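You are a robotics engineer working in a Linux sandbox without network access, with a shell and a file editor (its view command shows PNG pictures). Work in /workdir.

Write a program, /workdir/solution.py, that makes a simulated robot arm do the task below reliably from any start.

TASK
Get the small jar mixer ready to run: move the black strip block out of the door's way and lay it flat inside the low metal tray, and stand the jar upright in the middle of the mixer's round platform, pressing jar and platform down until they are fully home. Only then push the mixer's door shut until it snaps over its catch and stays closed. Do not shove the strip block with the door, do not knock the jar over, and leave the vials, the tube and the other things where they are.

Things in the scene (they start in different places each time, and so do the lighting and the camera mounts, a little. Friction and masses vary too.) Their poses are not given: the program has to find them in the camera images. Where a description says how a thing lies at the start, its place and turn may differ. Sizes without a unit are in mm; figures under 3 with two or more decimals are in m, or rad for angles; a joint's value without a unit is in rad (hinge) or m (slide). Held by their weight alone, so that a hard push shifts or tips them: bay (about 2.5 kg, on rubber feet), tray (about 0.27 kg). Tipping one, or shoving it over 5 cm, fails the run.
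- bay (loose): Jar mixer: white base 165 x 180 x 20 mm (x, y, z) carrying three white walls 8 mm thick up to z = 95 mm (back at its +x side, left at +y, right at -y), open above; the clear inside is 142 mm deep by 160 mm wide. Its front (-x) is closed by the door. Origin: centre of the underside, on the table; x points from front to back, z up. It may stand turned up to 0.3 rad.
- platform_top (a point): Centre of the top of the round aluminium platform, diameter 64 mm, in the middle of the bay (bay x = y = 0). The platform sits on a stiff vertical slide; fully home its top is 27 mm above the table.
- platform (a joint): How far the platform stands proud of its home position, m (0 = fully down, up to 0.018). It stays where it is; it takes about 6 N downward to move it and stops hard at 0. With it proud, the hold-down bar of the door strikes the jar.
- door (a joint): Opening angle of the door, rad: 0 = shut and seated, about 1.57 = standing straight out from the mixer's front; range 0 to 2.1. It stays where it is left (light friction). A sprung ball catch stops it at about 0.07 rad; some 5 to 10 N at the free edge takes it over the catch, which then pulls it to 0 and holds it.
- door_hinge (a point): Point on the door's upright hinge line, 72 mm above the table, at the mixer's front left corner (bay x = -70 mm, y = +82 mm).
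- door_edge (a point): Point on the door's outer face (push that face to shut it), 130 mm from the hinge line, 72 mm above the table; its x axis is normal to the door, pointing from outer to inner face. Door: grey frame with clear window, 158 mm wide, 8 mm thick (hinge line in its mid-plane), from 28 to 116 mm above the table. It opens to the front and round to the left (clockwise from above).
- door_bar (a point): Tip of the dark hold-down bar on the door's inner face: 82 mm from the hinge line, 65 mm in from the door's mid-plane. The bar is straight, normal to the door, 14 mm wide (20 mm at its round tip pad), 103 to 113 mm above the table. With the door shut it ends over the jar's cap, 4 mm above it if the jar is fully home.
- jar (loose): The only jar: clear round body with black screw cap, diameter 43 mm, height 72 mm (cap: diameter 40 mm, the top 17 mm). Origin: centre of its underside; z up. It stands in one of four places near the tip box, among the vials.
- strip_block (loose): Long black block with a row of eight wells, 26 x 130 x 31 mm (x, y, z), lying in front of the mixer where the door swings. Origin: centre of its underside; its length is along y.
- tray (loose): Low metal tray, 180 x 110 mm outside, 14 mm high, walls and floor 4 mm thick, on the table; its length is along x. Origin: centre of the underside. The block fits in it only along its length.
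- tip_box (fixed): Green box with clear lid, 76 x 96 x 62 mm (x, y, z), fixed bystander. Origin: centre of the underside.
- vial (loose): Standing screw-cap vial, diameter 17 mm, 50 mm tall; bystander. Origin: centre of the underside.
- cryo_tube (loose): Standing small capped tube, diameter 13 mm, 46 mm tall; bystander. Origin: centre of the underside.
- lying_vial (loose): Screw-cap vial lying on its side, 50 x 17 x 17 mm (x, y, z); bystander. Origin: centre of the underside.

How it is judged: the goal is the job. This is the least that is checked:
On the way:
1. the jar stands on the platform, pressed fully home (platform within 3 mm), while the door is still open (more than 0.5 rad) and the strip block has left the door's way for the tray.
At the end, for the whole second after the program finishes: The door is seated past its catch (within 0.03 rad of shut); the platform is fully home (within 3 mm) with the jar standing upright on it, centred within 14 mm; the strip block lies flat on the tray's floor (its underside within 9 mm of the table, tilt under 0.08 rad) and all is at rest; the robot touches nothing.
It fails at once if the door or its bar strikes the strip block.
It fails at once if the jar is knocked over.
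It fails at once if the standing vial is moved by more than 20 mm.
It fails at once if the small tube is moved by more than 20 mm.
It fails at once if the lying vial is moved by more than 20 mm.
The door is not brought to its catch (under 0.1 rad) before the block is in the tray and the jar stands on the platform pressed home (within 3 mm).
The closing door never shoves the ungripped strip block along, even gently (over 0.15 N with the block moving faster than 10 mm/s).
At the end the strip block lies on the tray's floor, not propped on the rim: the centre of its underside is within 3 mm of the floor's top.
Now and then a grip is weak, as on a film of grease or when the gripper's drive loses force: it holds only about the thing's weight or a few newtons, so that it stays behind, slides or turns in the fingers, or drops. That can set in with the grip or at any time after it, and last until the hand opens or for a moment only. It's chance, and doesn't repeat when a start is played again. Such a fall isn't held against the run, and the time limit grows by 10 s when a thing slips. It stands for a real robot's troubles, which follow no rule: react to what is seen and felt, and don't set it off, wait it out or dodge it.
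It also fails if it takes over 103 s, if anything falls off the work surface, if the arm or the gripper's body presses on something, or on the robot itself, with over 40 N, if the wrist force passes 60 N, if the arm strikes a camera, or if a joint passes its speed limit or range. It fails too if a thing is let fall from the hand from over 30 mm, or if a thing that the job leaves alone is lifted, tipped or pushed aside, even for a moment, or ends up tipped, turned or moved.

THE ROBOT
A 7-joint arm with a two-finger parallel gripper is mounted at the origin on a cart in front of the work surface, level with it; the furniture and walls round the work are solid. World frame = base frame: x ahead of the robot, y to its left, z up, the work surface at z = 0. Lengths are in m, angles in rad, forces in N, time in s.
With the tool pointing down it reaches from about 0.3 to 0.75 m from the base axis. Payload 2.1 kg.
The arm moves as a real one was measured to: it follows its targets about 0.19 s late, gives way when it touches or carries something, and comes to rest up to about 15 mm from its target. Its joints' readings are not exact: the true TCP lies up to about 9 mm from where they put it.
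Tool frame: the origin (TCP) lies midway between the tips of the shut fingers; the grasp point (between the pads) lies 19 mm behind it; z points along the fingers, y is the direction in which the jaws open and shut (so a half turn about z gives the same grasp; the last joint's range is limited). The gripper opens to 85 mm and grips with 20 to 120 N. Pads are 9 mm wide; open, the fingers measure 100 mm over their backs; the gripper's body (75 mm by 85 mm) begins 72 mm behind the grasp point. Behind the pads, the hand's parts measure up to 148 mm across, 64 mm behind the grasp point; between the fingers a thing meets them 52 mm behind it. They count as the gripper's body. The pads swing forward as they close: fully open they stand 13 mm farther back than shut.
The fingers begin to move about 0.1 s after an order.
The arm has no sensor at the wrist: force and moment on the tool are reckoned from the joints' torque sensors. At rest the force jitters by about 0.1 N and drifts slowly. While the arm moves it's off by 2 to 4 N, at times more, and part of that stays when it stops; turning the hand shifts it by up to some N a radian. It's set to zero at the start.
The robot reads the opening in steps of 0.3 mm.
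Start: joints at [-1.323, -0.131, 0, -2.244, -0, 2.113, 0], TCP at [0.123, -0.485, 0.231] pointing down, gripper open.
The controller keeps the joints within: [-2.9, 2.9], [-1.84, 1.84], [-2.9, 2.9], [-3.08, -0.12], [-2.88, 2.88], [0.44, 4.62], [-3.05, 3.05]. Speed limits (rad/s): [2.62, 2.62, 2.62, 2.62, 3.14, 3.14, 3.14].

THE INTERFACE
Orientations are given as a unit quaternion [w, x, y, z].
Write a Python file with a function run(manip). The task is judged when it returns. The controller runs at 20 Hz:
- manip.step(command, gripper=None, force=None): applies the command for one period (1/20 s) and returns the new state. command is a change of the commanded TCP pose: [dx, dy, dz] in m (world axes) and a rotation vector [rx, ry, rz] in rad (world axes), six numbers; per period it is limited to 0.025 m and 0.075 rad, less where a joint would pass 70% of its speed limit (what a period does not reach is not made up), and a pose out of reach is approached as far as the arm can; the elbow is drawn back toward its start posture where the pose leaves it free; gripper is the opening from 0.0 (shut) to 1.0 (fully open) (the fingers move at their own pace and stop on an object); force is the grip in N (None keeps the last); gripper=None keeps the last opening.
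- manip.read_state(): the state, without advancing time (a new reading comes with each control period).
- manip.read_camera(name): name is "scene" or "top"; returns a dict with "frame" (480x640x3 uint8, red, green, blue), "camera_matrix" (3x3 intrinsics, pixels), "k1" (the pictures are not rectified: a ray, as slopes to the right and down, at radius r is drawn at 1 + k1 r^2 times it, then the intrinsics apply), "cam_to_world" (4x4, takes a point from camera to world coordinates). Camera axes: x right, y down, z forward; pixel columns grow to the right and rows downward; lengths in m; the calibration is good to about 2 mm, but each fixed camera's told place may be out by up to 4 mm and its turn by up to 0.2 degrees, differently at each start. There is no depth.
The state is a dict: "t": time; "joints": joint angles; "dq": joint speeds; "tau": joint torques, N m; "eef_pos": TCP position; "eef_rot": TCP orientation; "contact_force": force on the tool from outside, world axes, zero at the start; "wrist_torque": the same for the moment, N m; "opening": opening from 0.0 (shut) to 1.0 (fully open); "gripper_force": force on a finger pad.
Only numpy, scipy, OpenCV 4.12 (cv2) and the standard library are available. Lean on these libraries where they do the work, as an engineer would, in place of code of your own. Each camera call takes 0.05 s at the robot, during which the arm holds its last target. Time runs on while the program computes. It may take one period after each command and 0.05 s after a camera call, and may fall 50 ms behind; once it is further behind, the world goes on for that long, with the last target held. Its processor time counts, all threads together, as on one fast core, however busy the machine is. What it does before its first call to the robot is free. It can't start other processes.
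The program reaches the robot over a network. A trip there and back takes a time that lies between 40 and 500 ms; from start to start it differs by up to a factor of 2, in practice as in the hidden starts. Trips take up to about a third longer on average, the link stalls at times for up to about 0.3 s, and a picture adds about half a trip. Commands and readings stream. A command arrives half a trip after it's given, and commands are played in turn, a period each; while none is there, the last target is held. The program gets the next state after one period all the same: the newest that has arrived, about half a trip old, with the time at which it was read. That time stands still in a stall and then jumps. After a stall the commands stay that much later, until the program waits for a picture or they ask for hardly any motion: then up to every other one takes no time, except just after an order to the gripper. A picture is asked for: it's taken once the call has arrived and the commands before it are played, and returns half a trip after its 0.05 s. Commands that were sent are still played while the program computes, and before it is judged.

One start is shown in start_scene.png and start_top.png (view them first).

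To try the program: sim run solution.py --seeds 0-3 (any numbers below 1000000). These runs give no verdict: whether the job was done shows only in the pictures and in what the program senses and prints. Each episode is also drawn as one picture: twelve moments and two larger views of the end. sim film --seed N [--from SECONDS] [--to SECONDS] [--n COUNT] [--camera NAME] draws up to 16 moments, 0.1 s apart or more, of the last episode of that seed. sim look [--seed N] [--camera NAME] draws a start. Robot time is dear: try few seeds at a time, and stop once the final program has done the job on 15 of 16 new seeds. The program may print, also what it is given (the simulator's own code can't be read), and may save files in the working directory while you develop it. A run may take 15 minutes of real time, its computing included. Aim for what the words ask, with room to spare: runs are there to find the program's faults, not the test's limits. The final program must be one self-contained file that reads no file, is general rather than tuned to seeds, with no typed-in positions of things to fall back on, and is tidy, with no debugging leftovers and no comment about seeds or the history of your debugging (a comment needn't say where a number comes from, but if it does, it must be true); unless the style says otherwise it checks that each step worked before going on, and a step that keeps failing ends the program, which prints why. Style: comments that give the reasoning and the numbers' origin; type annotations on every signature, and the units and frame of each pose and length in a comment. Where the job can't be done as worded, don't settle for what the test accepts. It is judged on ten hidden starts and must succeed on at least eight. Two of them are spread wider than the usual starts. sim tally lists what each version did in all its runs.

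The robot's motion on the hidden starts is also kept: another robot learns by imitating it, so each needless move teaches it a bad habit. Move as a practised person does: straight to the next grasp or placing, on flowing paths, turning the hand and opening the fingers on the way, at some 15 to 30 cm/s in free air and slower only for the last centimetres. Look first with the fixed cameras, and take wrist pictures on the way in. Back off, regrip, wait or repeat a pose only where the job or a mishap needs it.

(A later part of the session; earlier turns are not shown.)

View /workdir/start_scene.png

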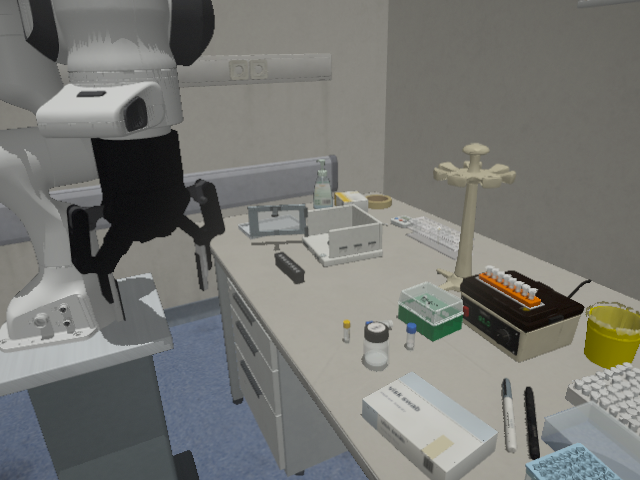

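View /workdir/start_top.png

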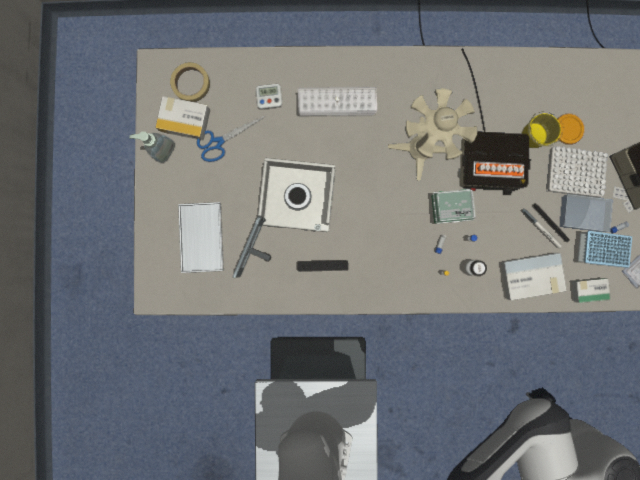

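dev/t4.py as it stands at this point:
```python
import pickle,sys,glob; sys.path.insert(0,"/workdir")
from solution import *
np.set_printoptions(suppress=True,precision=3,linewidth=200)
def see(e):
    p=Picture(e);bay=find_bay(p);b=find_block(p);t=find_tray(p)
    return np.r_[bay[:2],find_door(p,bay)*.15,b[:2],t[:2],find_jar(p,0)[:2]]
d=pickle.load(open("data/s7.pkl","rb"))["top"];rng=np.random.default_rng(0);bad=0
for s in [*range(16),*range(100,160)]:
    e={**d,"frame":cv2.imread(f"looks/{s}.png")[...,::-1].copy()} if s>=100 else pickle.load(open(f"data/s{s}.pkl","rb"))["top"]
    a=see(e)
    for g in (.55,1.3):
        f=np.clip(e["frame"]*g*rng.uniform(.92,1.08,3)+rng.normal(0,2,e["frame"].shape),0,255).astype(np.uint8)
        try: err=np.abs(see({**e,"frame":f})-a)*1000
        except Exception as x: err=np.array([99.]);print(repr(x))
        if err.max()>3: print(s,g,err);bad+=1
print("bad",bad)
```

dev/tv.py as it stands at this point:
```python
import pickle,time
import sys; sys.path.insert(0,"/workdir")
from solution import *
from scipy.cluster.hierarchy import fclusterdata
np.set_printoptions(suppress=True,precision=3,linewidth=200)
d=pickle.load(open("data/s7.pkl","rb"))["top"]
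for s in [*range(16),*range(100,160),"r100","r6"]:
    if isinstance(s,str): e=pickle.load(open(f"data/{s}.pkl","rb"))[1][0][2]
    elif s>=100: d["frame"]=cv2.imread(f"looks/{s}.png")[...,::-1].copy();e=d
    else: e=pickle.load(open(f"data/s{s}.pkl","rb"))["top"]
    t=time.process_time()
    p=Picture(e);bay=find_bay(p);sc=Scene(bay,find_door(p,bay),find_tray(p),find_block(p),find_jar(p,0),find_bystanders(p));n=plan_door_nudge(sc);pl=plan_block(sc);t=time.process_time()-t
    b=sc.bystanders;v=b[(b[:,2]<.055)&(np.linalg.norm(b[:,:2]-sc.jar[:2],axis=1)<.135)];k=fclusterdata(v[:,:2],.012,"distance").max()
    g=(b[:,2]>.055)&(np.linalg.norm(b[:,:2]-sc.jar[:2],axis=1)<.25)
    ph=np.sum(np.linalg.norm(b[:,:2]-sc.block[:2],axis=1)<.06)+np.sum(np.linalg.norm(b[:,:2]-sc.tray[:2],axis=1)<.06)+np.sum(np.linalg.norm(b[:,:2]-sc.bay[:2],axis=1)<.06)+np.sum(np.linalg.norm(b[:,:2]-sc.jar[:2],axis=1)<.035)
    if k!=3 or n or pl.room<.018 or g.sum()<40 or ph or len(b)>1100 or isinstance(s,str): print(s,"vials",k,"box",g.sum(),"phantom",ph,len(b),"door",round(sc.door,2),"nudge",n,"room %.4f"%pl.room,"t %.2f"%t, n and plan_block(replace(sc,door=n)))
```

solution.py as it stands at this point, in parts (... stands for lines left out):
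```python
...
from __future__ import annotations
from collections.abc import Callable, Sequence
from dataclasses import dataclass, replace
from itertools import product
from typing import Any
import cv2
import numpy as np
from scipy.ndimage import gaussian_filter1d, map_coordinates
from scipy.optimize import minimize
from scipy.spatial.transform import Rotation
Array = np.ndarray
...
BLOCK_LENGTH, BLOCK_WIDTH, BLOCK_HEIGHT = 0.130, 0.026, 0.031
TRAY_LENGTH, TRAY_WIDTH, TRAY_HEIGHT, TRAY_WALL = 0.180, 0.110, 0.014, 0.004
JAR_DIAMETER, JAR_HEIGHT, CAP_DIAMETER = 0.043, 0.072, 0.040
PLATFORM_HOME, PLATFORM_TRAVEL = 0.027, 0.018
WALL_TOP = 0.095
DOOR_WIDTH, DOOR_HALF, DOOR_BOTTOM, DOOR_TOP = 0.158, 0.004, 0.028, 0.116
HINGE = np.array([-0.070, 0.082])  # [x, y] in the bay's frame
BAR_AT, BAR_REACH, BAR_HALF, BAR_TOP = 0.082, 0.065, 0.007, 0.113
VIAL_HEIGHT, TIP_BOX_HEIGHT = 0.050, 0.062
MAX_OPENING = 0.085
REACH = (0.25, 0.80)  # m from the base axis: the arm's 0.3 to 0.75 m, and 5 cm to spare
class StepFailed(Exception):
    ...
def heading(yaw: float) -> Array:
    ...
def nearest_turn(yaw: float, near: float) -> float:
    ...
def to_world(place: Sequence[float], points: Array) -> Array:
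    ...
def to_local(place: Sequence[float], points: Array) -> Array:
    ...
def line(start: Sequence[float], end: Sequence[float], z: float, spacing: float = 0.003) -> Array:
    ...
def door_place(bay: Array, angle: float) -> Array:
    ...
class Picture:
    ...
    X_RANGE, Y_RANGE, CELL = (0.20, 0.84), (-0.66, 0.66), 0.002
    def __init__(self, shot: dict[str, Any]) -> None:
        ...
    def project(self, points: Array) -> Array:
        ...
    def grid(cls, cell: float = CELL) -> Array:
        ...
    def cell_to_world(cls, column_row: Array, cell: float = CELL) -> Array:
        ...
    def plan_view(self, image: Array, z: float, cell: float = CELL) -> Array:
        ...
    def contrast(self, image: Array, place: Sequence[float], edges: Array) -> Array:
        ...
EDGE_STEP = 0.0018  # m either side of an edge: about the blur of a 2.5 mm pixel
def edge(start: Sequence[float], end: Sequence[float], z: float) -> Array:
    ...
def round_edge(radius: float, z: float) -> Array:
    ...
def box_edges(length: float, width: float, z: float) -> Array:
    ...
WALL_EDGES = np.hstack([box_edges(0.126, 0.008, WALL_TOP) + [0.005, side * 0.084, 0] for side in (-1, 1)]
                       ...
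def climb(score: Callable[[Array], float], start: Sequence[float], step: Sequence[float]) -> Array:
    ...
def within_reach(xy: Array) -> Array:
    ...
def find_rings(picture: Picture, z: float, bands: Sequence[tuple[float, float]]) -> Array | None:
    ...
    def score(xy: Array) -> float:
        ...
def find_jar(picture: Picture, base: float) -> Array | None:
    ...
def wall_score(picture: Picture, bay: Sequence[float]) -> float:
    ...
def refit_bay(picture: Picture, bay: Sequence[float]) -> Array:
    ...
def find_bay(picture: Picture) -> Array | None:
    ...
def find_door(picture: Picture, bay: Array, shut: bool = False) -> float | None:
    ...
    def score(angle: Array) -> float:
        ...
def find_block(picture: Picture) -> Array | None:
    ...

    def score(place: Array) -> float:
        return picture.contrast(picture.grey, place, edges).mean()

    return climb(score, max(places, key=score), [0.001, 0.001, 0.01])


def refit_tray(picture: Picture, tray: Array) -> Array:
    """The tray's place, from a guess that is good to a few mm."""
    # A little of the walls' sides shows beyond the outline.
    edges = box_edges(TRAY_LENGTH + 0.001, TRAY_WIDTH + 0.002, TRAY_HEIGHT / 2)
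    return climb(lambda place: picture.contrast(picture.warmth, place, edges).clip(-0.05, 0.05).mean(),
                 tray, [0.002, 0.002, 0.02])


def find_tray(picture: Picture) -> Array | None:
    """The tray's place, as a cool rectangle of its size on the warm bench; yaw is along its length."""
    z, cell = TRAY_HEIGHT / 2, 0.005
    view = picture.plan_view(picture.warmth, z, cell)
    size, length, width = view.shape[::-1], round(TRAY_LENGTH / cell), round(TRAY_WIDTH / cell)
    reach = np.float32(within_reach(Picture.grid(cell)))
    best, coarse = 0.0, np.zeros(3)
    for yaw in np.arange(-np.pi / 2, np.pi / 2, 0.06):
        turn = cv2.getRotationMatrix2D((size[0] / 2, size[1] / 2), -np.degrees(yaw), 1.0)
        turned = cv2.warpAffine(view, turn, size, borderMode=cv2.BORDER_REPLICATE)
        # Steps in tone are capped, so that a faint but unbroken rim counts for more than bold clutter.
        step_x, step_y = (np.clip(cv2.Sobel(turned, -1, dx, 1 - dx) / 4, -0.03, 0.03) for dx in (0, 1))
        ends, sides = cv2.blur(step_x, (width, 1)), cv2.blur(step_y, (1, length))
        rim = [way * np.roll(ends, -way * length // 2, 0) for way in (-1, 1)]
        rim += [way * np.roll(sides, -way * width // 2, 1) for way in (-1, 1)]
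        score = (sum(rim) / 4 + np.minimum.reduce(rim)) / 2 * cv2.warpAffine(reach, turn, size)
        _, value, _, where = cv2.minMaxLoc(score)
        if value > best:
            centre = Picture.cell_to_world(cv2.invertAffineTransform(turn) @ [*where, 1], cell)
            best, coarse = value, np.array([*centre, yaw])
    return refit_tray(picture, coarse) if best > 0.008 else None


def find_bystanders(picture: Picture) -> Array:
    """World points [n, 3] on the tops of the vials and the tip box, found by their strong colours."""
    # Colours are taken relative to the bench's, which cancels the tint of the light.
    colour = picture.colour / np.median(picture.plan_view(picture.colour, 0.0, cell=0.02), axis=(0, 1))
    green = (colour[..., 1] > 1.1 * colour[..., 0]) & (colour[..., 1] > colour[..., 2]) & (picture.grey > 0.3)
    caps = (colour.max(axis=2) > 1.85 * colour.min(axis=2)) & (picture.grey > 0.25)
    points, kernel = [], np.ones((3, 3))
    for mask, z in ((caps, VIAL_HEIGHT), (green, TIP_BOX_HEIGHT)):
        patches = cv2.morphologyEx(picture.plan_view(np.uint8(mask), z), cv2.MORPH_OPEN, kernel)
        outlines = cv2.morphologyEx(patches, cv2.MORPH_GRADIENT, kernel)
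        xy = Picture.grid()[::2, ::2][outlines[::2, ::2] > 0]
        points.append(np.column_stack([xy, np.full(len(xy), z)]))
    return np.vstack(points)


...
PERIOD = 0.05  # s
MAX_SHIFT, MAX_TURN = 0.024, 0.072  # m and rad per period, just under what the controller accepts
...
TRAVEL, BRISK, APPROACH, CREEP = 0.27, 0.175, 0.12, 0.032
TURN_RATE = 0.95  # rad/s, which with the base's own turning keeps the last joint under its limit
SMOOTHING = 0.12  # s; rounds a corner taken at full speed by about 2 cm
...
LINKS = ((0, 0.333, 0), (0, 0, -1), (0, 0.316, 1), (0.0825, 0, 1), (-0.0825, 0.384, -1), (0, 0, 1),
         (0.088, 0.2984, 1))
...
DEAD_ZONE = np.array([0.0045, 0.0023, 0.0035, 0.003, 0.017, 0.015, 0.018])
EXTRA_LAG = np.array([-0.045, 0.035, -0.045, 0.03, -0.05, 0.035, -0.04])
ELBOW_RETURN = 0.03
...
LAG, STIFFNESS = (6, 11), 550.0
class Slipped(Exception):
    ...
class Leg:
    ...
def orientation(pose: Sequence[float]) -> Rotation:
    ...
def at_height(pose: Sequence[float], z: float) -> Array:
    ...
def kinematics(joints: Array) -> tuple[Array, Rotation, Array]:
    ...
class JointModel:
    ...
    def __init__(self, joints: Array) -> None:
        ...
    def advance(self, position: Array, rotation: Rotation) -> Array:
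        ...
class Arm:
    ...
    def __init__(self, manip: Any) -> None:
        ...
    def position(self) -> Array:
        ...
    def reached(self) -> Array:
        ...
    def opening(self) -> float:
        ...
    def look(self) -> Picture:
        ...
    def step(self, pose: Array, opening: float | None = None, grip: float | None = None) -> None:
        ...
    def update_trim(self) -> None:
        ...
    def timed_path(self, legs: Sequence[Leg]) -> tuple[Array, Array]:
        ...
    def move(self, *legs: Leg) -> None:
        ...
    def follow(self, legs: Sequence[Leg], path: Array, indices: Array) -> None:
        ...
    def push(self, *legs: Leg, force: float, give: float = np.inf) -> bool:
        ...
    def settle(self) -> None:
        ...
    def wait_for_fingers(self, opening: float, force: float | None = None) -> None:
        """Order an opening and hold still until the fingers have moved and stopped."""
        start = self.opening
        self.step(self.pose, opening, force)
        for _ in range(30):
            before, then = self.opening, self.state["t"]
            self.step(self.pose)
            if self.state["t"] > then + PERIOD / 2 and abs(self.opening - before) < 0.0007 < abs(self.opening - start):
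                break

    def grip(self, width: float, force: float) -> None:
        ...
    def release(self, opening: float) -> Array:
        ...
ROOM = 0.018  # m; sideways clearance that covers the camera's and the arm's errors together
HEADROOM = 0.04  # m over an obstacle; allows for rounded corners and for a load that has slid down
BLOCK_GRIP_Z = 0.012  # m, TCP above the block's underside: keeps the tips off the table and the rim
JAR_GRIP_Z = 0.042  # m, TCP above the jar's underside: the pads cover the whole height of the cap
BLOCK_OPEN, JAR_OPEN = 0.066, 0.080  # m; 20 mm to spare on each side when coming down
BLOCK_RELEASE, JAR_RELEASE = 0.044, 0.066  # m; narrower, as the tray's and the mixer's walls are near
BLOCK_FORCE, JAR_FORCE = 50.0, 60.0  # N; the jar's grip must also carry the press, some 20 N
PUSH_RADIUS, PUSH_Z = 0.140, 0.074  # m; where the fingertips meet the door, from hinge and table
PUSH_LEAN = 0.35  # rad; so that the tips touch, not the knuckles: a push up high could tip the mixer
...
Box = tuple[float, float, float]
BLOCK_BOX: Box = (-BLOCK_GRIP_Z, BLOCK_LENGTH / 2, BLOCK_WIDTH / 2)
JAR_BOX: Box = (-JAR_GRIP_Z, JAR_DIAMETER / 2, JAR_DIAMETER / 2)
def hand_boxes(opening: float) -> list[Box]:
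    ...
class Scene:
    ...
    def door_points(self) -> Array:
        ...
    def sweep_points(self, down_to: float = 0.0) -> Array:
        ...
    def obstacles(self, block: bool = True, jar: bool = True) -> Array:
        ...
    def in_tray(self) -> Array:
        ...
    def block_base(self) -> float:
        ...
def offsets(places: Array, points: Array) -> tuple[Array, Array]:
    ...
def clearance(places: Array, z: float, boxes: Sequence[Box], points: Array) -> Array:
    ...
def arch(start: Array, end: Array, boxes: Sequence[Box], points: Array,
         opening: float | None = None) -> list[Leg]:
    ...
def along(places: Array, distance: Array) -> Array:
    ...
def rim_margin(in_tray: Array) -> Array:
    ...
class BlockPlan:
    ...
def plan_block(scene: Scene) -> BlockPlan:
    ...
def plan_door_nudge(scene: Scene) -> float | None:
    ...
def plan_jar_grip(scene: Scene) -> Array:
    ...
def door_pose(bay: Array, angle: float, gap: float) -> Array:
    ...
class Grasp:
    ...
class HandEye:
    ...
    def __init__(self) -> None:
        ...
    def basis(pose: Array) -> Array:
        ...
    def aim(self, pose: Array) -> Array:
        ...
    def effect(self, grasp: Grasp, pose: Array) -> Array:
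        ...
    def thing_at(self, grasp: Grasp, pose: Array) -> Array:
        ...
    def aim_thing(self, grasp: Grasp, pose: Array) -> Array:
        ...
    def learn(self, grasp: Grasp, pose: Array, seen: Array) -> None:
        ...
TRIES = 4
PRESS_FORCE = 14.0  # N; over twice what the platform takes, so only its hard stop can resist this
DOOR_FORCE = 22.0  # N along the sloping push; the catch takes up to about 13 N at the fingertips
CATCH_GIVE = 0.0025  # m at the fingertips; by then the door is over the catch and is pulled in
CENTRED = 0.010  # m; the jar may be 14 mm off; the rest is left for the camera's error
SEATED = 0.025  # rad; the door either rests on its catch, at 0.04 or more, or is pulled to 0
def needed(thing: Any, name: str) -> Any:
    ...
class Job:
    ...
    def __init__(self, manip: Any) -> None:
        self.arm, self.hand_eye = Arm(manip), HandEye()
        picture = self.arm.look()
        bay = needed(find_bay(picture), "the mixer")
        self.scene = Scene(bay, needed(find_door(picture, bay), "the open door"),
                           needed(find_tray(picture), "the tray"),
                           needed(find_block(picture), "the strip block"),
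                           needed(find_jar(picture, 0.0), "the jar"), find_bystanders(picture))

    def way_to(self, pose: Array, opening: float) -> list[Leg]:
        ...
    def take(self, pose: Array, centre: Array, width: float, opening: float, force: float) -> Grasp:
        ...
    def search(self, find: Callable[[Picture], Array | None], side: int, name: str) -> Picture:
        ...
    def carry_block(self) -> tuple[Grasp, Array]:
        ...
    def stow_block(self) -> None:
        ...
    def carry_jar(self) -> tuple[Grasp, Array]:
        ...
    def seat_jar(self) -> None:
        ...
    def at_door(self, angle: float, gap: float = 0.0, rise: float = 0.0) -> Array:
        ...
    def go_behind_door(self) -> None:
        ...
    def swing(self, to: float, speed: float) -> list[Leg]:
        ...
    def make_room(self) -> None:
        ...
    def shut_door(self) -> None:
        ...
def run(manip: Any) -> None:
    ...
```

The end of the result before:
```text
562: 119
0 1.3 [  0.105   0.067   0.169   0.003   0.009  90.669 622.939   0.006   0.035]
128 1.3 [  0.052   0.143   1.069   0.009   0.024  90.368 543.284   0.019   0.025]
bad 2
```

```bash
cd /workdir; sed -n 562p solution.py; python3 - <<'E'
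s=open("solution.py").read()
s=s.replace("/ 4, -0.03, 0.03) for dx","/ 4, -0.012, 0.012) for dx")
s=s.replace('''        score = (sum(rim) / 4 + np.minimum.reduce(rim)) / 2 * cv2.warpAffine(reach, turn, size)''','''        # The weakest side counts most, and a plain floor tells the tray from printed boxes.
        pattern = cv2.blur(np.abs(step_x) + np.abs(step_y), (width - 6, length - 6))
        score = 0.3 * sum(rim) / 4 + 0.7 * np.minimum.reduce(rim) - 0.3 * pattern
        score *= cv2.warpAffine(reach, turn, size)''').replace("if best > 0.008 else","if best > 0.002 else")
s=s.replace('''            if self.state["t"] > then + PERIOD / 2 and abs(self.opening - before) < 0.0007 < abs(self.opening - start):
''','''            fresh = self.state["t"] > then + PERIOD / 2
            if fresh and abs(self.opening - before) < 0.0007 < abs(self.opening - start):  # two reading steps
''')
open("solution.py","w").write(s)
E
python3 dev/t4.py; python3 dev/tv.py | cut -c1-90
cat > dev/t5.py <<'E'
import pickle,sys; sys.path.insert(0,"/workdir")
src=open("solution.py").read().replace("    return refit_tray(picture, coarse) if","    DBG.append(best)\n    return refit_tray(picture, coarse) if");DBG=[];exec(src)
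d=pickle.load(open("data/s7.pkl","rb"))["top"];o=[]
for s in [*range(16),*range(100,160)]:
    e={**d,"frame":cv2.imread(f"looks/{s}.png")[...,::-1].copy()} if s>=100 else pickle.load(open(f"data/s{s}.pkl","rb"))["top"]
    p=Picture(e);DBG.clear();t=find_tray(p);c=p.project(to_world(t,np.array([[.1,.07,0],[.1,-.07,0],[-.1,-.07,0],[-.1,.07,0]])));cv2.fillConvexPoly(p.warmth,np.int32(c),float(np.median(p.plan_view(p.warmth,0))));find_tray(p);o.append([*DBG,*t])
o=np.array(o);print(o.min(0),o.max(0))
E
python3 dev/t5.py
```

```text
            if self.state["t"] > then + PERIOD / 2 and abs(self.opening - before) < 0.0007 < abs(self.opening - start):
128 1.3 [  0.052   0.143   1.069   0.009   0.024 260.768  60.735   0.019   0.025]
bad 1
6 vials 3 box 212 phantom 0 713 door 1.91 nudge None room 0.0130 t 0.35 None
8 vials 4 box 55 phantom 0 597 door 1.87 nudge None room 0.0180 t 0.31 None
100 vials 3 box 96 phantom 0 457 door 1.89 nudge 1.6917500000000012 room 0.0099 t 0.38 Blo
128 vials 3 box 185 phantom 0 734 door 1.52 nudge None room 0.0173 t 0.28 None
159 vials 3 box 18 phantom 0 529 door 1.91 nudge None room 0.0180 t 0.41 None
r100 vials 3 box 68 phantom 0 460 door 1.91 nudge 1.7060000000000013 room 0.0107 t 0.44 Bl
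r6 vials 3 box 212 phantom 0 713 door 1.91 nudge None room 0.0130 t 0.40 None
[ 0.00849361  0.00232357  0.40518356  0.18678595 -0.27889177] [0.01170294 0.00730055 0.60221258 0.40659991 0.23889031]
```

```bash
cd /workdir; python3 - <<'E'
s=open("solution.py").read()
def r(a,b):
    global s
    assert a in s,a
    s=s.replace(a,b)
a=s.index("def refit_tray"); b=s.index("def find_tray")
s=s[:a]+'''# Tray frame, m: its outline, beyond which a little of the walls' sides shows.
TRAY_EDGES = box_edges(TRAY_LENGTH + 0.001, TRAY_WIDTH + 0.002, TRAY_HEIGHT / 2)


def tray_score(picture: Picture, tray: Array) -> float:
    """How much of the tray's outline shows for the given place, from 0 to 1."""
    return float(np.tanh(picture.contrast(picture.warmth, tray, TRAY_EDGES) / 0.02).mean())


def refit_tray(picture: Picture, tray: Array) -> Array:
    """The tray's place, from a guess that is good to a few mm."""
    return climb(lambda place: tray_score(picture, place), tray, [0.002, 0.002, 0.02])


'''+s[b:]
r("    best, coarse = 0.0, np.zeros(3)\n","    guesses = []\n")
a=s.index("        if value > best:"); b=s.index("def find_bystanders")
s=s[:a]+'''        centre = Picture.cell_to_world(cv2.invertAffineTransform(turn) @ [*where, 1], cell)
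        guesses.append((value, (*centre, yaw)))
    # Boxes of nearly the tray's size can do well on this coarse grid, but not on the exact outline.
    places = [refit_tray(picture, np.array(place)) for _, place in sorted(guesses)[-6:]]
    tray = max(places, key=lambda place: tray_score(picture, place))
    return tray if tray_score(picture, tray) > 0.25 else None


'''+s[b:]
open("solution.py","w").write(s)
s=open("dev/t5.py").read().replace('''"    return refit_tray(picture, coarse) if","    DBG.append(best)\\n    return refit_tray(picture, coarse) if"''','''"    return tray if","    DBG.append(tray_score(picture,tray))\\n    return tray if"''')
open("dev/t5.py","w").write(s+"print((o[:,0]-o[:,1]).min());print(o[:16,2:].round(4))\n")
E
python3 dev/t5.py;python3 dev/t4.py; python3 dev/tv.py | cut -c1-90
```

```text
[ 0.5384686   0.15092531  0.40518314  0.18641717 -0.27751361] [0.98795873 0.62263429 0.60217123 0.40664082 0.23836   ]
0.08313101530075073
[[ 0.5716  0.2718 -0.2353]
 [ 0.4639  0.4066  0.1443]
 [ 0.5066  0.2439  0.0855]
 [ 0.4568  0.34    0.0441]
 [ 0.4816  0.3744  0.139 ]
 [ 0.489   0.3905  0.2358]
 [ 0.4694  0.2198  0.2384]
 [ 0.5396  0.3376 -0.0257]
 [ 0.501   0.3349 -0.1554]
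 [ 0.5891  0.3559  0.1631]
 [ 0.4544  0.2606  0.1259]
 [ 0.5851  0.3188 -0.1118]
 [ 0.4757  0.4044 -0.1213]
 [ 0.5424  0.2581 -0.0335]
 [ 0.5281  0.2916  0.1198]
 [ 0.4424  0.373   0.2214]]
128 1.3 [  0.052   0.143   1.069   0.009   0.024 260.06   60.344   0.019   0.025]
bad 1
6 vials 3 box 212 phantom 0 713 door 1.91 nudge None room 0.0130 t 0.42 None
8 vials 4 box 55 phantom 0 597 door 1.87 nudge None room 0.0180 t 0.41 None
100 vials 3 box 96 phantom 0 457 door 1.89 nudge 1.6917500000000012 room 0.0100 t 0.33 Blo
128 vials 3 box 185 phantom 0 734 door 1.52 nudge None room 0.0174 t 0.31 None
159 vials 3 box 18 phantom 0 529 door 1.91 nudge None room 0.0180 t 0.41 None
r100 vials 3 box 68 phantom 0 460 door 1.91 nudge 1.7060000000000013 room 0.0108 t 0.43 Bl
r6 vials 3 box 212 phantom 0 713 door 1.91 nudge None room 0.0130 t 0.47 None
```

```bash
cd /workdir; cat > dev/t6.py <<'E'
import pickle,sys; sys.path.insert(0,"/workdir")
exec(open("solution.py").read().replace("> 0.25 else","> -1 else"))
np.set_printoptions(suppress=True,precision=2,linewidth=200)
def sides(p,t):
    c=np.tanh(p.contrast(p.warmth,t,TRAY_EDGES)/.02);return np.array([x.mean() for x in np.split(c,[38,99,137])])
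d=pickle.load(open("data/s7.pkl","rb"))["top"];o=[]
for s in [*range(16),*range(100,160)]:
    e={**d,"frame":cv2.imread(f"looks/{s}.png")[...,::-1].copy()} if s>=100 else pickle.load(open(f"data/s{s}.pkl","rb"))["top"]
    p=Picture(e);t=find_tray(p);a=sides(p,t);c=p.project(to_world(t,np.array([[.1,.07,0],[.1,-.07,0],[-.1,-.07,0],[-.1,.07,0]])));cv2.fillConvexPoly(p.warmth,np.int32(c),float(np.median(p.plan_view(p.warmth,0))));u=find_tray(p);b=sides(p,u);o.append([s,a.mean()-b.mean(),*a,*u,*b])
o=np.array(o);print(o[np.argsort(o[:,1])][:10],o[:,2:6].min(),o[:,9:].min(1).max())
E
python3 dev/t6.py
```

```text
[[101.     0.09   0.48   0.67   0.54   0.66   0.67  -0.35  -0.07   0.51   0.78   0.24   0.45]
 [128.     0.14   0.91   0.31   0.93   0.89   0.7    0.04  -0.04   0.84   0.83   0.82  -0.03]
 [107.     0.17   0.73   0.8    0.71   0.72   0.64  -0.02  -1.43   0.84   0.72   0.72   0.01]
 [136.     0.19   0.54   0.69   0.5    0.6    0.65   0.05   1.46   0.65   0.27   0.6    0.03]
 [117.     0.21   0.7    0.83   0.73   0.84   0.57  -0.06   1.45   0.66   0.13   0.74   0.74]
 [133.     0.22   0.65   0.77   0.69   0.74   0.54  -0.45  -0.35   0.85   0.35   0.33   0.45]
 [124.     0.22   0.73   0.84   0.7    0.81   0.62  -0.38   0.01   0.56   0.79   0.27   0.58]
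 [119.     0.22   0.57   0.7    0.65   0.66   0.64  -0.34  -0.02   0.27   0.58   0.46   0.39]
 [150.     0.22   0.57   0.65   0.51   0.56   0.63  -0.36  -0.27   0.11   0.38   0.5    0.39]
 [103.     0.23   0.5    0.68   0.5    0.56   0.61  -0.26  -0.13   0.77   0.01   0.18   0.37]] 0.3057531416416168 0.41555026173591614
```

```bash
cd /workdir; python3 - <<'E'
s=open("solution.py").read()
def r(a,b):
    global s
    assert a in s,a
    s=s.replace(a,b)
r("def find_tray(picture: Picture) ->","def find_tray(picture: Picture, bay: Array) ->")
r("    reach = np.float32(within_reach(Picture.grid(cell)))\n","""    grid = Picture.grid(cell)
    # The mixer is of like tone. Side by side, its centre and the tray's are 0.14 m apart.
    possible = np.float32(within_reach(grid) & (np.linalg.norm(grid - bay[:2], axis=-1) > 0.13))
""")
r("cv2.warpAffine(reach, turn","cv2.warpAffine(possible, turn")
r('''    tray = max(places, key=lambda place: tray_score(picture, place))
    return tray if tray_score(picture, tray) > 0.25 else None
''','''    floor = np.hstack([box_edges(TRAY_LENGTH - inset, TRAY_WIDTH - inset, z) for inset in (0.03, 0.07)])

    def likeness(place: Array) -> float:
        marks = np.abs(np.tanh(picture.contrast(picture.warmth, place, floor) / 0.02)).mean()
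        return tray_score(picture, place) - marks

    tray = max(places, key=likeness)
    return tray if likeness(tray) > 0.15 else None
''')
r("find_tray(picture), ","find_tray(picture, bay), ")
open("solution.py","w").write(s)
E
sed -i 's/find_tray(p)/find_tray(p,bay)/g' dev/t4.py dev/tv.py
cat > dev/t5.py <<'E'
import pickle,sys; sys.path.insert(0,"/workdir")
src=open("solution.py").read().replace("    return tray if likeness(tray) > 0.15 else None","    DBG.append(likeness(tray))\n    return tray");DBG=[];exec(src)
np.set_printoptions(suppress=True,precision=2,linewidth=200)
d=pickle.load(open("data/s7.pkl","rb"))["top"];o=[]
for s in [*range(16),*range(100,160)]:
    e={**d,"frame":cv2.imread(f"looks/{s}.png")[...,::-1].copy()} if s>=100 else pickle.load(open(f"data/s{s}.pkl","rb"))["top"]
    p=Picture(e);bay=find_bay(p);DBG.clear();t=find_tray(p,bay);c=p.project(to_world(t,np.array([[.1,.07,0],[.1,-.07,0],[-.1,-.07,0],[-.1,.07,0]])));cv2.fillConvexPoly(p.warmth,np.int32(c),float(np.median(p.plan_view(p.warmth,0))));u=find_tray(p,bay);o.append([*DBG,*t,*u])
o=np.array(o);print(o.min(0),o.max(0),o[np.argsort(o[:,0]-o[:,1])][:5],sep="\n")
E
python3 dev/t5.py; python3 dev/t4.py; awk 'length>112{print FNR": "length}' solution.py
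```

```text
[ 0.49  0.08  0.41  0.19 -0.28  0.21 -0.45 -1.59]
[0.94 0.47 0.6  0.41 0.24 0.73 0.51 1.5 ]
[[ 0.56  0.3   0.51  0.3  -0.28  0.67 -0.35 -0.07]
 [ 0.52  0.2   0.56  0.21  0.1   0.62 -0.36 -0.13]
 [ 0.62  0.28  0.42  0.33  0.09  0.64 -0.34 -0.02]
 [ 0.49  0.14  0.55  0.23 -0.21  0.64 -0.24  0.21]
 [ 0.83  0.47  0.46  0.34  0.04  0.64 -0.34 -0.06]]
128 1.3 [  0.052   0.143   1.069   0.009   0.024 260.021  60.396   0.019   0.025]
bad 1
```

```bash
cd /workdir; md5sum solution.py; sim run solution.py --seeds 2000-2007 | tee dev/final.log
```

```text
1ae46aad4e65681820e353f9b2699e69  solution.py
seed 2000: ran (26.14 s, 0.24 s of it while the program computed)
  peaks (forces smoothed over 0.04 s; joint_speed as a share of its limit): {'wrist_N': 24.52, 'joint_speed': 0.62}
  printed:
    The strip block lies 17 mm clear of the tray's walls.
    The jar is pressed home, 3 mm from the platform's middle.
    The door stands at 0.018 rad.
seed 2001: ran (26.55 s, 0.12 s of it while the program computed)
  peaks (forces smoothed over 0.04 s; joint_speed as a share of its limit): {'wrist_N': 26.74, 'joint_speed': 0.49}
  printed:
    The strip block lies 18 mm clear of the tray's walls.
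    The jar is pressed home, 5 mm from the platform's middle.
    The door stands at 0.011 rad.
seed 2002: ran (27.42 s, 0.17 s of it while the program computed)
  peaks (forces smoothed over 0.04 s; joint_speed as a share of its limit): {'wrist_N': 19.88, 'joint_speed': 0.37}
  printed:
    The strip block lies 19 mm clear of the tray's walls.
    The jar is pressed home, 6 mm from the platform's middle.
    The door stands at 0.009 rad.
seed 2003: ran (27.14 s, 0.22 s of it while the program computed)
  peaks (forces smoothed over 0.04 s; joint_speed as a share of its limit): {'wrist_N': 23.98, 'joint_speed': 0.54}
  printed:
    The strip block lies 17 mm clear of the tray's walls.
    The jar is pressed home, 7 mm from the platform's middle.
    The door stands at 0.005 rad.
seed 2004: ran (26.73 s, 0.2 s of it while the program computed)
  peaks (forces smoothed over 0.04 s; joint_speed as a share of its limit): {'wrist_N': 26.63, 'joint_speed': 0.5}
  printed:
    The strip block lies 19 mm clear of the tray's walls.
    The jar is pressed home, 6 mm from the platform's middle.
    The door stands at 0.011 rad.
seed 2005: ran (24.89 s, 0.23 s of it while the program computed)
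  peaks (forces smoothed over 0.04 s; joint_speed as a share of its limit): {'wrist_N': 20.04, 'joint_speed': 0.5}
  printed:
    The strip block lies 18 mm clear of the tray's walls.
    The jar is pressed home, 7 mm from the platform's middle.
    The door stands at 0.007 rad.
seed 2006: ran (25.55 s, 0.23 s of it while the program computed)
  peaks (forces smoothed over 0.04 s; joint_speed as a share of its limit): {'wrist_N': 22.55, 'joint_speed': 0.5}
  printed:
    The strip block lies 15 mm clear of the tray's walls.
    The jar is pressed home, 5 mm from the platform's middle.
    The door stands at 0.006 rad.
seed 2007: ran (26.36 s, 0.23 s of it while the program computed)
  peaks (forces smoothed over 0.04 s; joint_speed as a share of its limit): {'wrist_N': 20.45, 'joint_speed': 0.55}
  printed:
    The strip block lies 20 mm clear of the tray's walls.
    The jar is pressed home, 1 mm from the platform's middle.
    The door stands at 0.004 rad.
seed 2000 drawn, picture: /workdir/pics/film_60_2000.png
seed 2001 drawn, picture: /workdir/pics/film_60_2001.png
seed 2002 drawn, picture: /workdir/pics/film_60_2002.png
seed 2003 drawn, picture: /workdir/pics/film_60_2003.png
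seed 2004 drawn, picture: /workdir/pics/film_60_2004.png
seed 2005 drawn, picture: /workdir/pics/film_60_2005.png
seed 2006 drawn, picture: /workdir/pics/film_60_2006.png
seed 2007 drawn, picture: /workdir/pics/film_60_2007.png
8 run
```

```bash
cd /workdir; sim run solution.py --seeds 2008-2015 | tee -a dev/final.log | grep -v "drawn\|printed"; for s in $(seq 2000 2015); do f=$(sim look --seed $s --camera top | awk '/picture/{print $2}'); mv $f looks/$s.png; done
python3 - <<'E'
import cv2,glob,numpy as np
ims=[]
for s in range(2000,2016):
    f=cv2.imread(glob.glob(f"pics/film_*_{s}.png")[0]); end=cv2.resize(f[675:1125,:600],(640,480),interpolation=cv2.INTER_CUBIC); st=cv2.imread(f"looks/{s}.png")
    d=cv2.absdiff(cv2.GaussianBlur(end,(0,0),1),cv2.GaussianBlur(st,(0,0),1))
    c=lambda im:cv2.resize(im[135:325,145:520],None,fx=1.3,fy=1.3,interpolation=cv2.INTER_CUBIC)
    im=np.hstack([c(end),c(cv2.convertScaleAbs(d,alpha=3))]);cv2.putText(im,str(s),(5,25),0,.8,(0,0,255),2);ims.append(im)
cv2.imwrite("m.png",np.vstack([np.hstack(ims[i:i+2]) for i in range(0,16,2)]))
E
```

View /workdir/m.png

View /workdir/pics/film_60_2000.png

```text
seed 2008: ran (26.03 s, 0.24 s of it while the program computed)
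  peaks (forces smoothed over 0.04 s; joint_speed as a share of its limit): {'wrist_N': 26.97, 'joint_speed': 0.55}
    The strip block lies 13 mm clear of the tray's walls.
    The jar is pressed home, 4 mm from the platform's middle.
    The door stands at 0.003 rad.
seed 2009: ran (26.72 s, 0.15 s of it while the program computed)
  peaks (forces smoothed over 0.04 s; joint_speed as a share of its limit): {'wrist_N': 23.11, 'joint_speed': 0.47}
    The strip block lies 20 mm clear of the tray's walls.
    The jar is pressed home, 5 mm from the platform's middle.
    The door stands at 0.006 rad.
seed 2010: ran (27.22 s, 0.23 s of it while the program computed)
  peaks (forces smoothed over 0.04 s; joint_speed as a share of its limit): {'wrist_N': 18.74, 'joint_speed': 0.37}
    The strip block lies 17 mm clear of the tray's walls.
    The jar is pressed home, 8 mm from the platform's middle.
    The door stands at -0.005 rad.
seed 2011: ran (25.55 s, 0.25 s of it while the program computed)
  peaks (forces smoothed over 0.04 s; joint_speed as a share of its limit): {'wrist_N': 19.44, 'joint_speed': 0.52}
    The strip block lies 18 mm clear of the tray's walls.
    The jar is pressed home, 5 mm from the platform's middle.
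    The door stands at 0.005 rad.
seed 2012: ran (25.02 s, 0.21 s of it while the program computed)
  peaks (forces smoothed over 0.04 s; joint_speed as a share of its limit): {'wrist_N': 18.95, 'joint_speed': 0.47}
    The strip block lies 16 mm clear of the tray's walls.
    The jar is pressed home, 5 mm from the platform's middle.
    The door stands at 0.017 rad.
seed 2013: ran (26.64 s, 0.36 s of it while the program computed)
  peaks (forces smoothed over 0.04 s; joint_speed as a share of its limit): {'wrist_N': 21.81, 'joint_speed': 0.51}
    The strip block lies 18 mm clear of the tray's walls.
    The jar is pressed home, 2 mm from the platform's middle.
    The door stands at 0.000 rad.
seed 2014: ran (25.03 s, 0.33 s of it while the program computed)
  peaks (forces smoothed over 0.04 s; joint_speed as a share of its limit): {'wrist_N': 21.88, 'joint_speed': 0.47}
    The strip block lies 16 mm clear of the tray's walls.
    The jar is pressed home, 5 mm from the platform's middle.
    The door stands at 0.005 rad.
seed 2015: ran (24.77 s, 0.12 s of it while the program computed)
  peaks (forces smoothed over 0.04 s; joint_speed as a share of its limit): {'wrist_N': 20.26, 'joint_speed': 0.53}
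    The strip block lies 19 mm clear of the tray's walls.
    The jar is pressed home, 5 mm from the platform's middle.
    The door stands at 0.011 rad.
8 run
```

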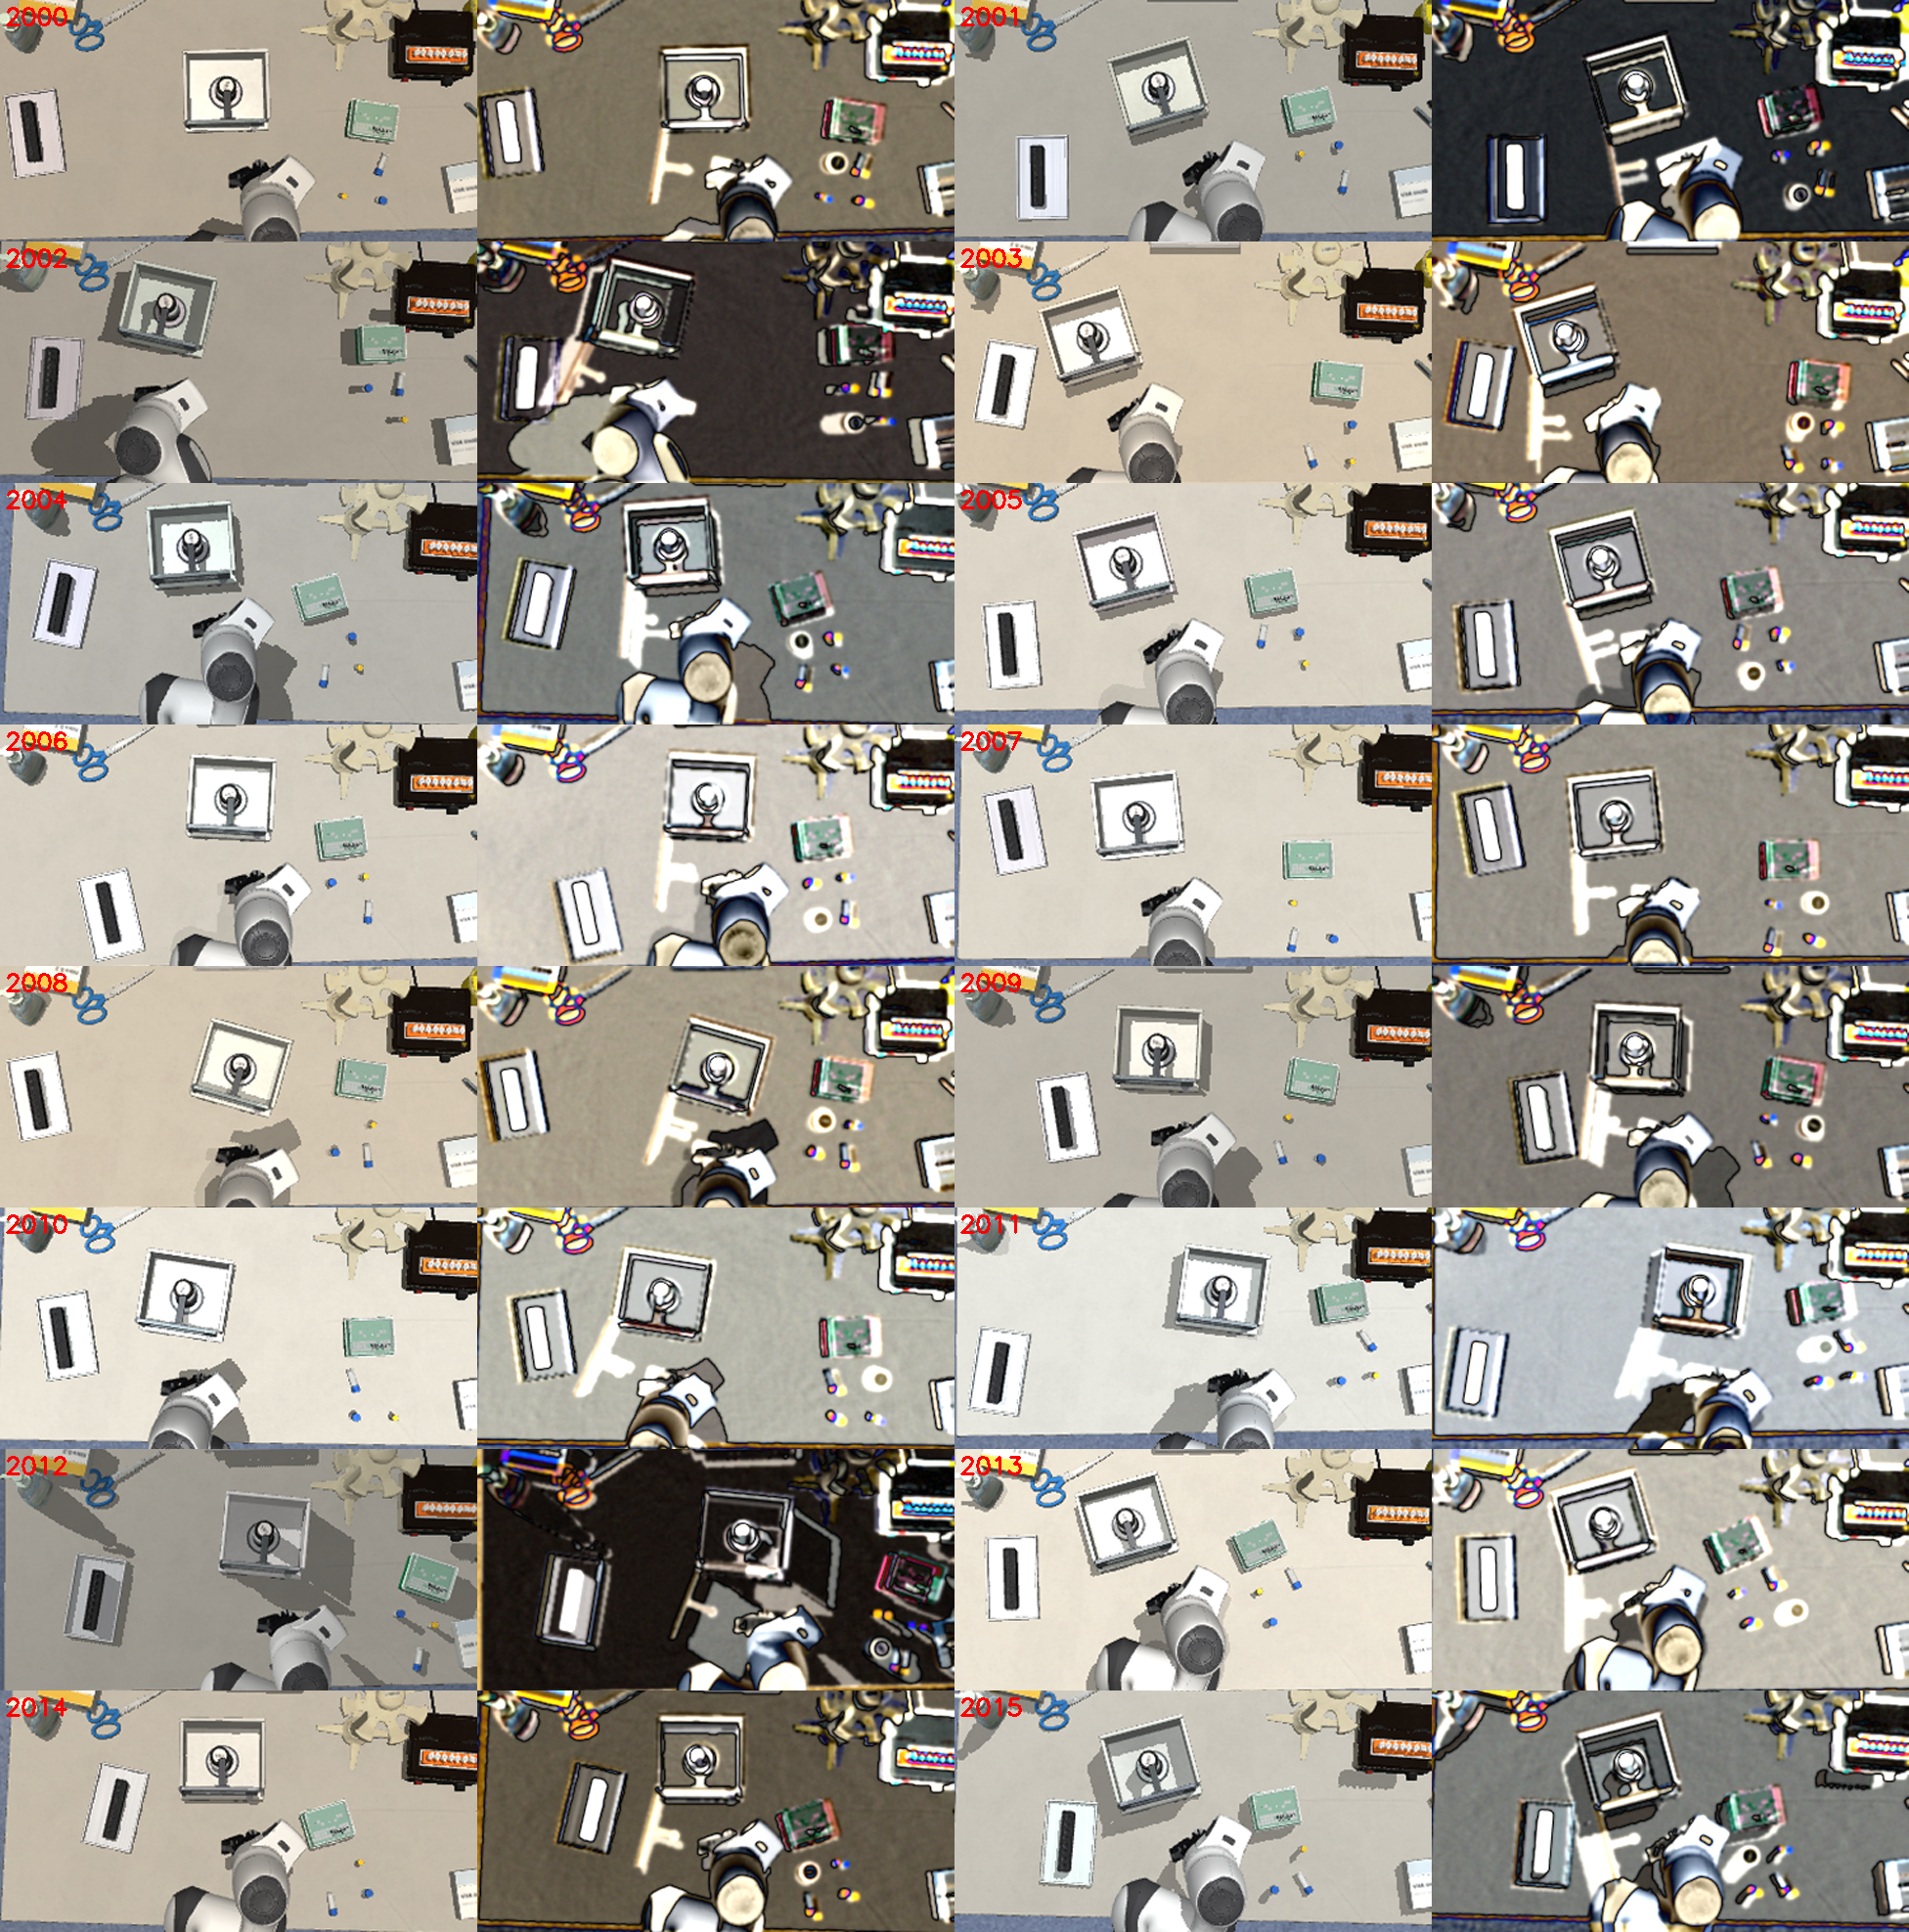

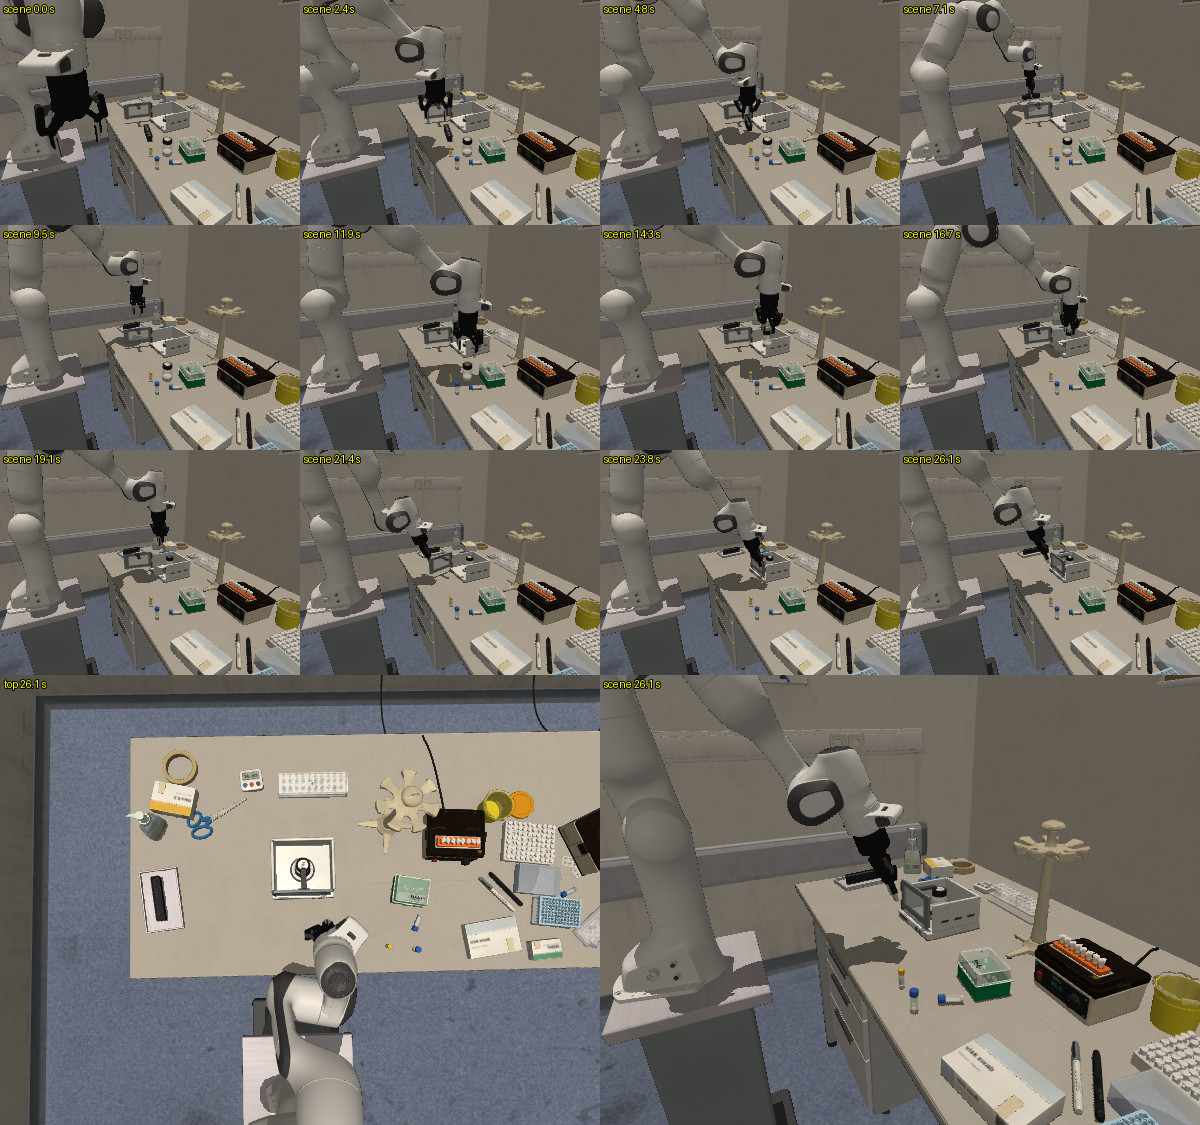

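```bash
cd /workdir && md5sum solution.py && wc -l solution.py && sim tally | tail -60
```

```text
1ae46aad4e65681820e353f9b2699e69  solution.py
1049 solution.py
versions 1-4: 21 runs
version 5, dev/dbg.py: 8 runs, on seeds 2-9; peak wrist force 25 N, highest fall 0 mm, largest shift of a thing to be left alone 0 mm
version 6, dev/dbg.py: 7 runs, on seeds 9-15; peak wrist force 32 N, highest fall 0 mm, largest shift of a thing to be left alone 0 mm
version 7, dev/dbg.py: 5 runs, on seeds 11-15; peak wrist force 27 N, highest fall 0 mm, largest shift of a thing to be left alone 0 mm
version 8, dev/dbg.py: 4 runs, on seeds 6,100,117,125; peak wrist force 27 N, highest fall 0 mm, largest shift of a thing to be left alone 0 mm
version 9, dev/dbg.py: 1 runs, on seeds 20; peak wrist force 22 N, highest fall 0 mm, largest shift of a thing to be left alone 0 mm
version 10, dev/dbg.py: 1 runs, on seeds 21; peak wrist force 22 N, highest fall 0 mm, largest shift of a thing to be left alone 0 mm
version 11, dev/dbg.py: 1 runs, on seeds 22; peak wrist force 19 N, highest fall 0 mm, largest shift of a thing to be left alone 0 mm
version 12, dev/dbg.py: 1 runs, on seeds 23; peak wrist force 26 N, highest fall 0 mm, largest shift of a thing to be left alone 0 mm
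version 13, dev/dbg.py: 1 runs, on seeds 24; peak wrist force 20 N, highest fall 9 mm, largest shift of a thing to be left alone 0 mm
version 14, dev/dbg.py: 1 runs, on seeds 25; peak wrist force 6 N, highest fall 59 mm, largest shift of a thing to be left alone 20 mm
version 15, dev/dbg.py: 1 runs, on seeds 100; peak wrist force 21 N, highest fall 0 mm, largest shift of a thing to be left alone 0 mm
version 16, solution.py as it stands: 16 runs, on seeds 2000-2015; peak wrist force 27 N, highest fall 0 mm, largest shift of a thing to be left alone 0 mm
```

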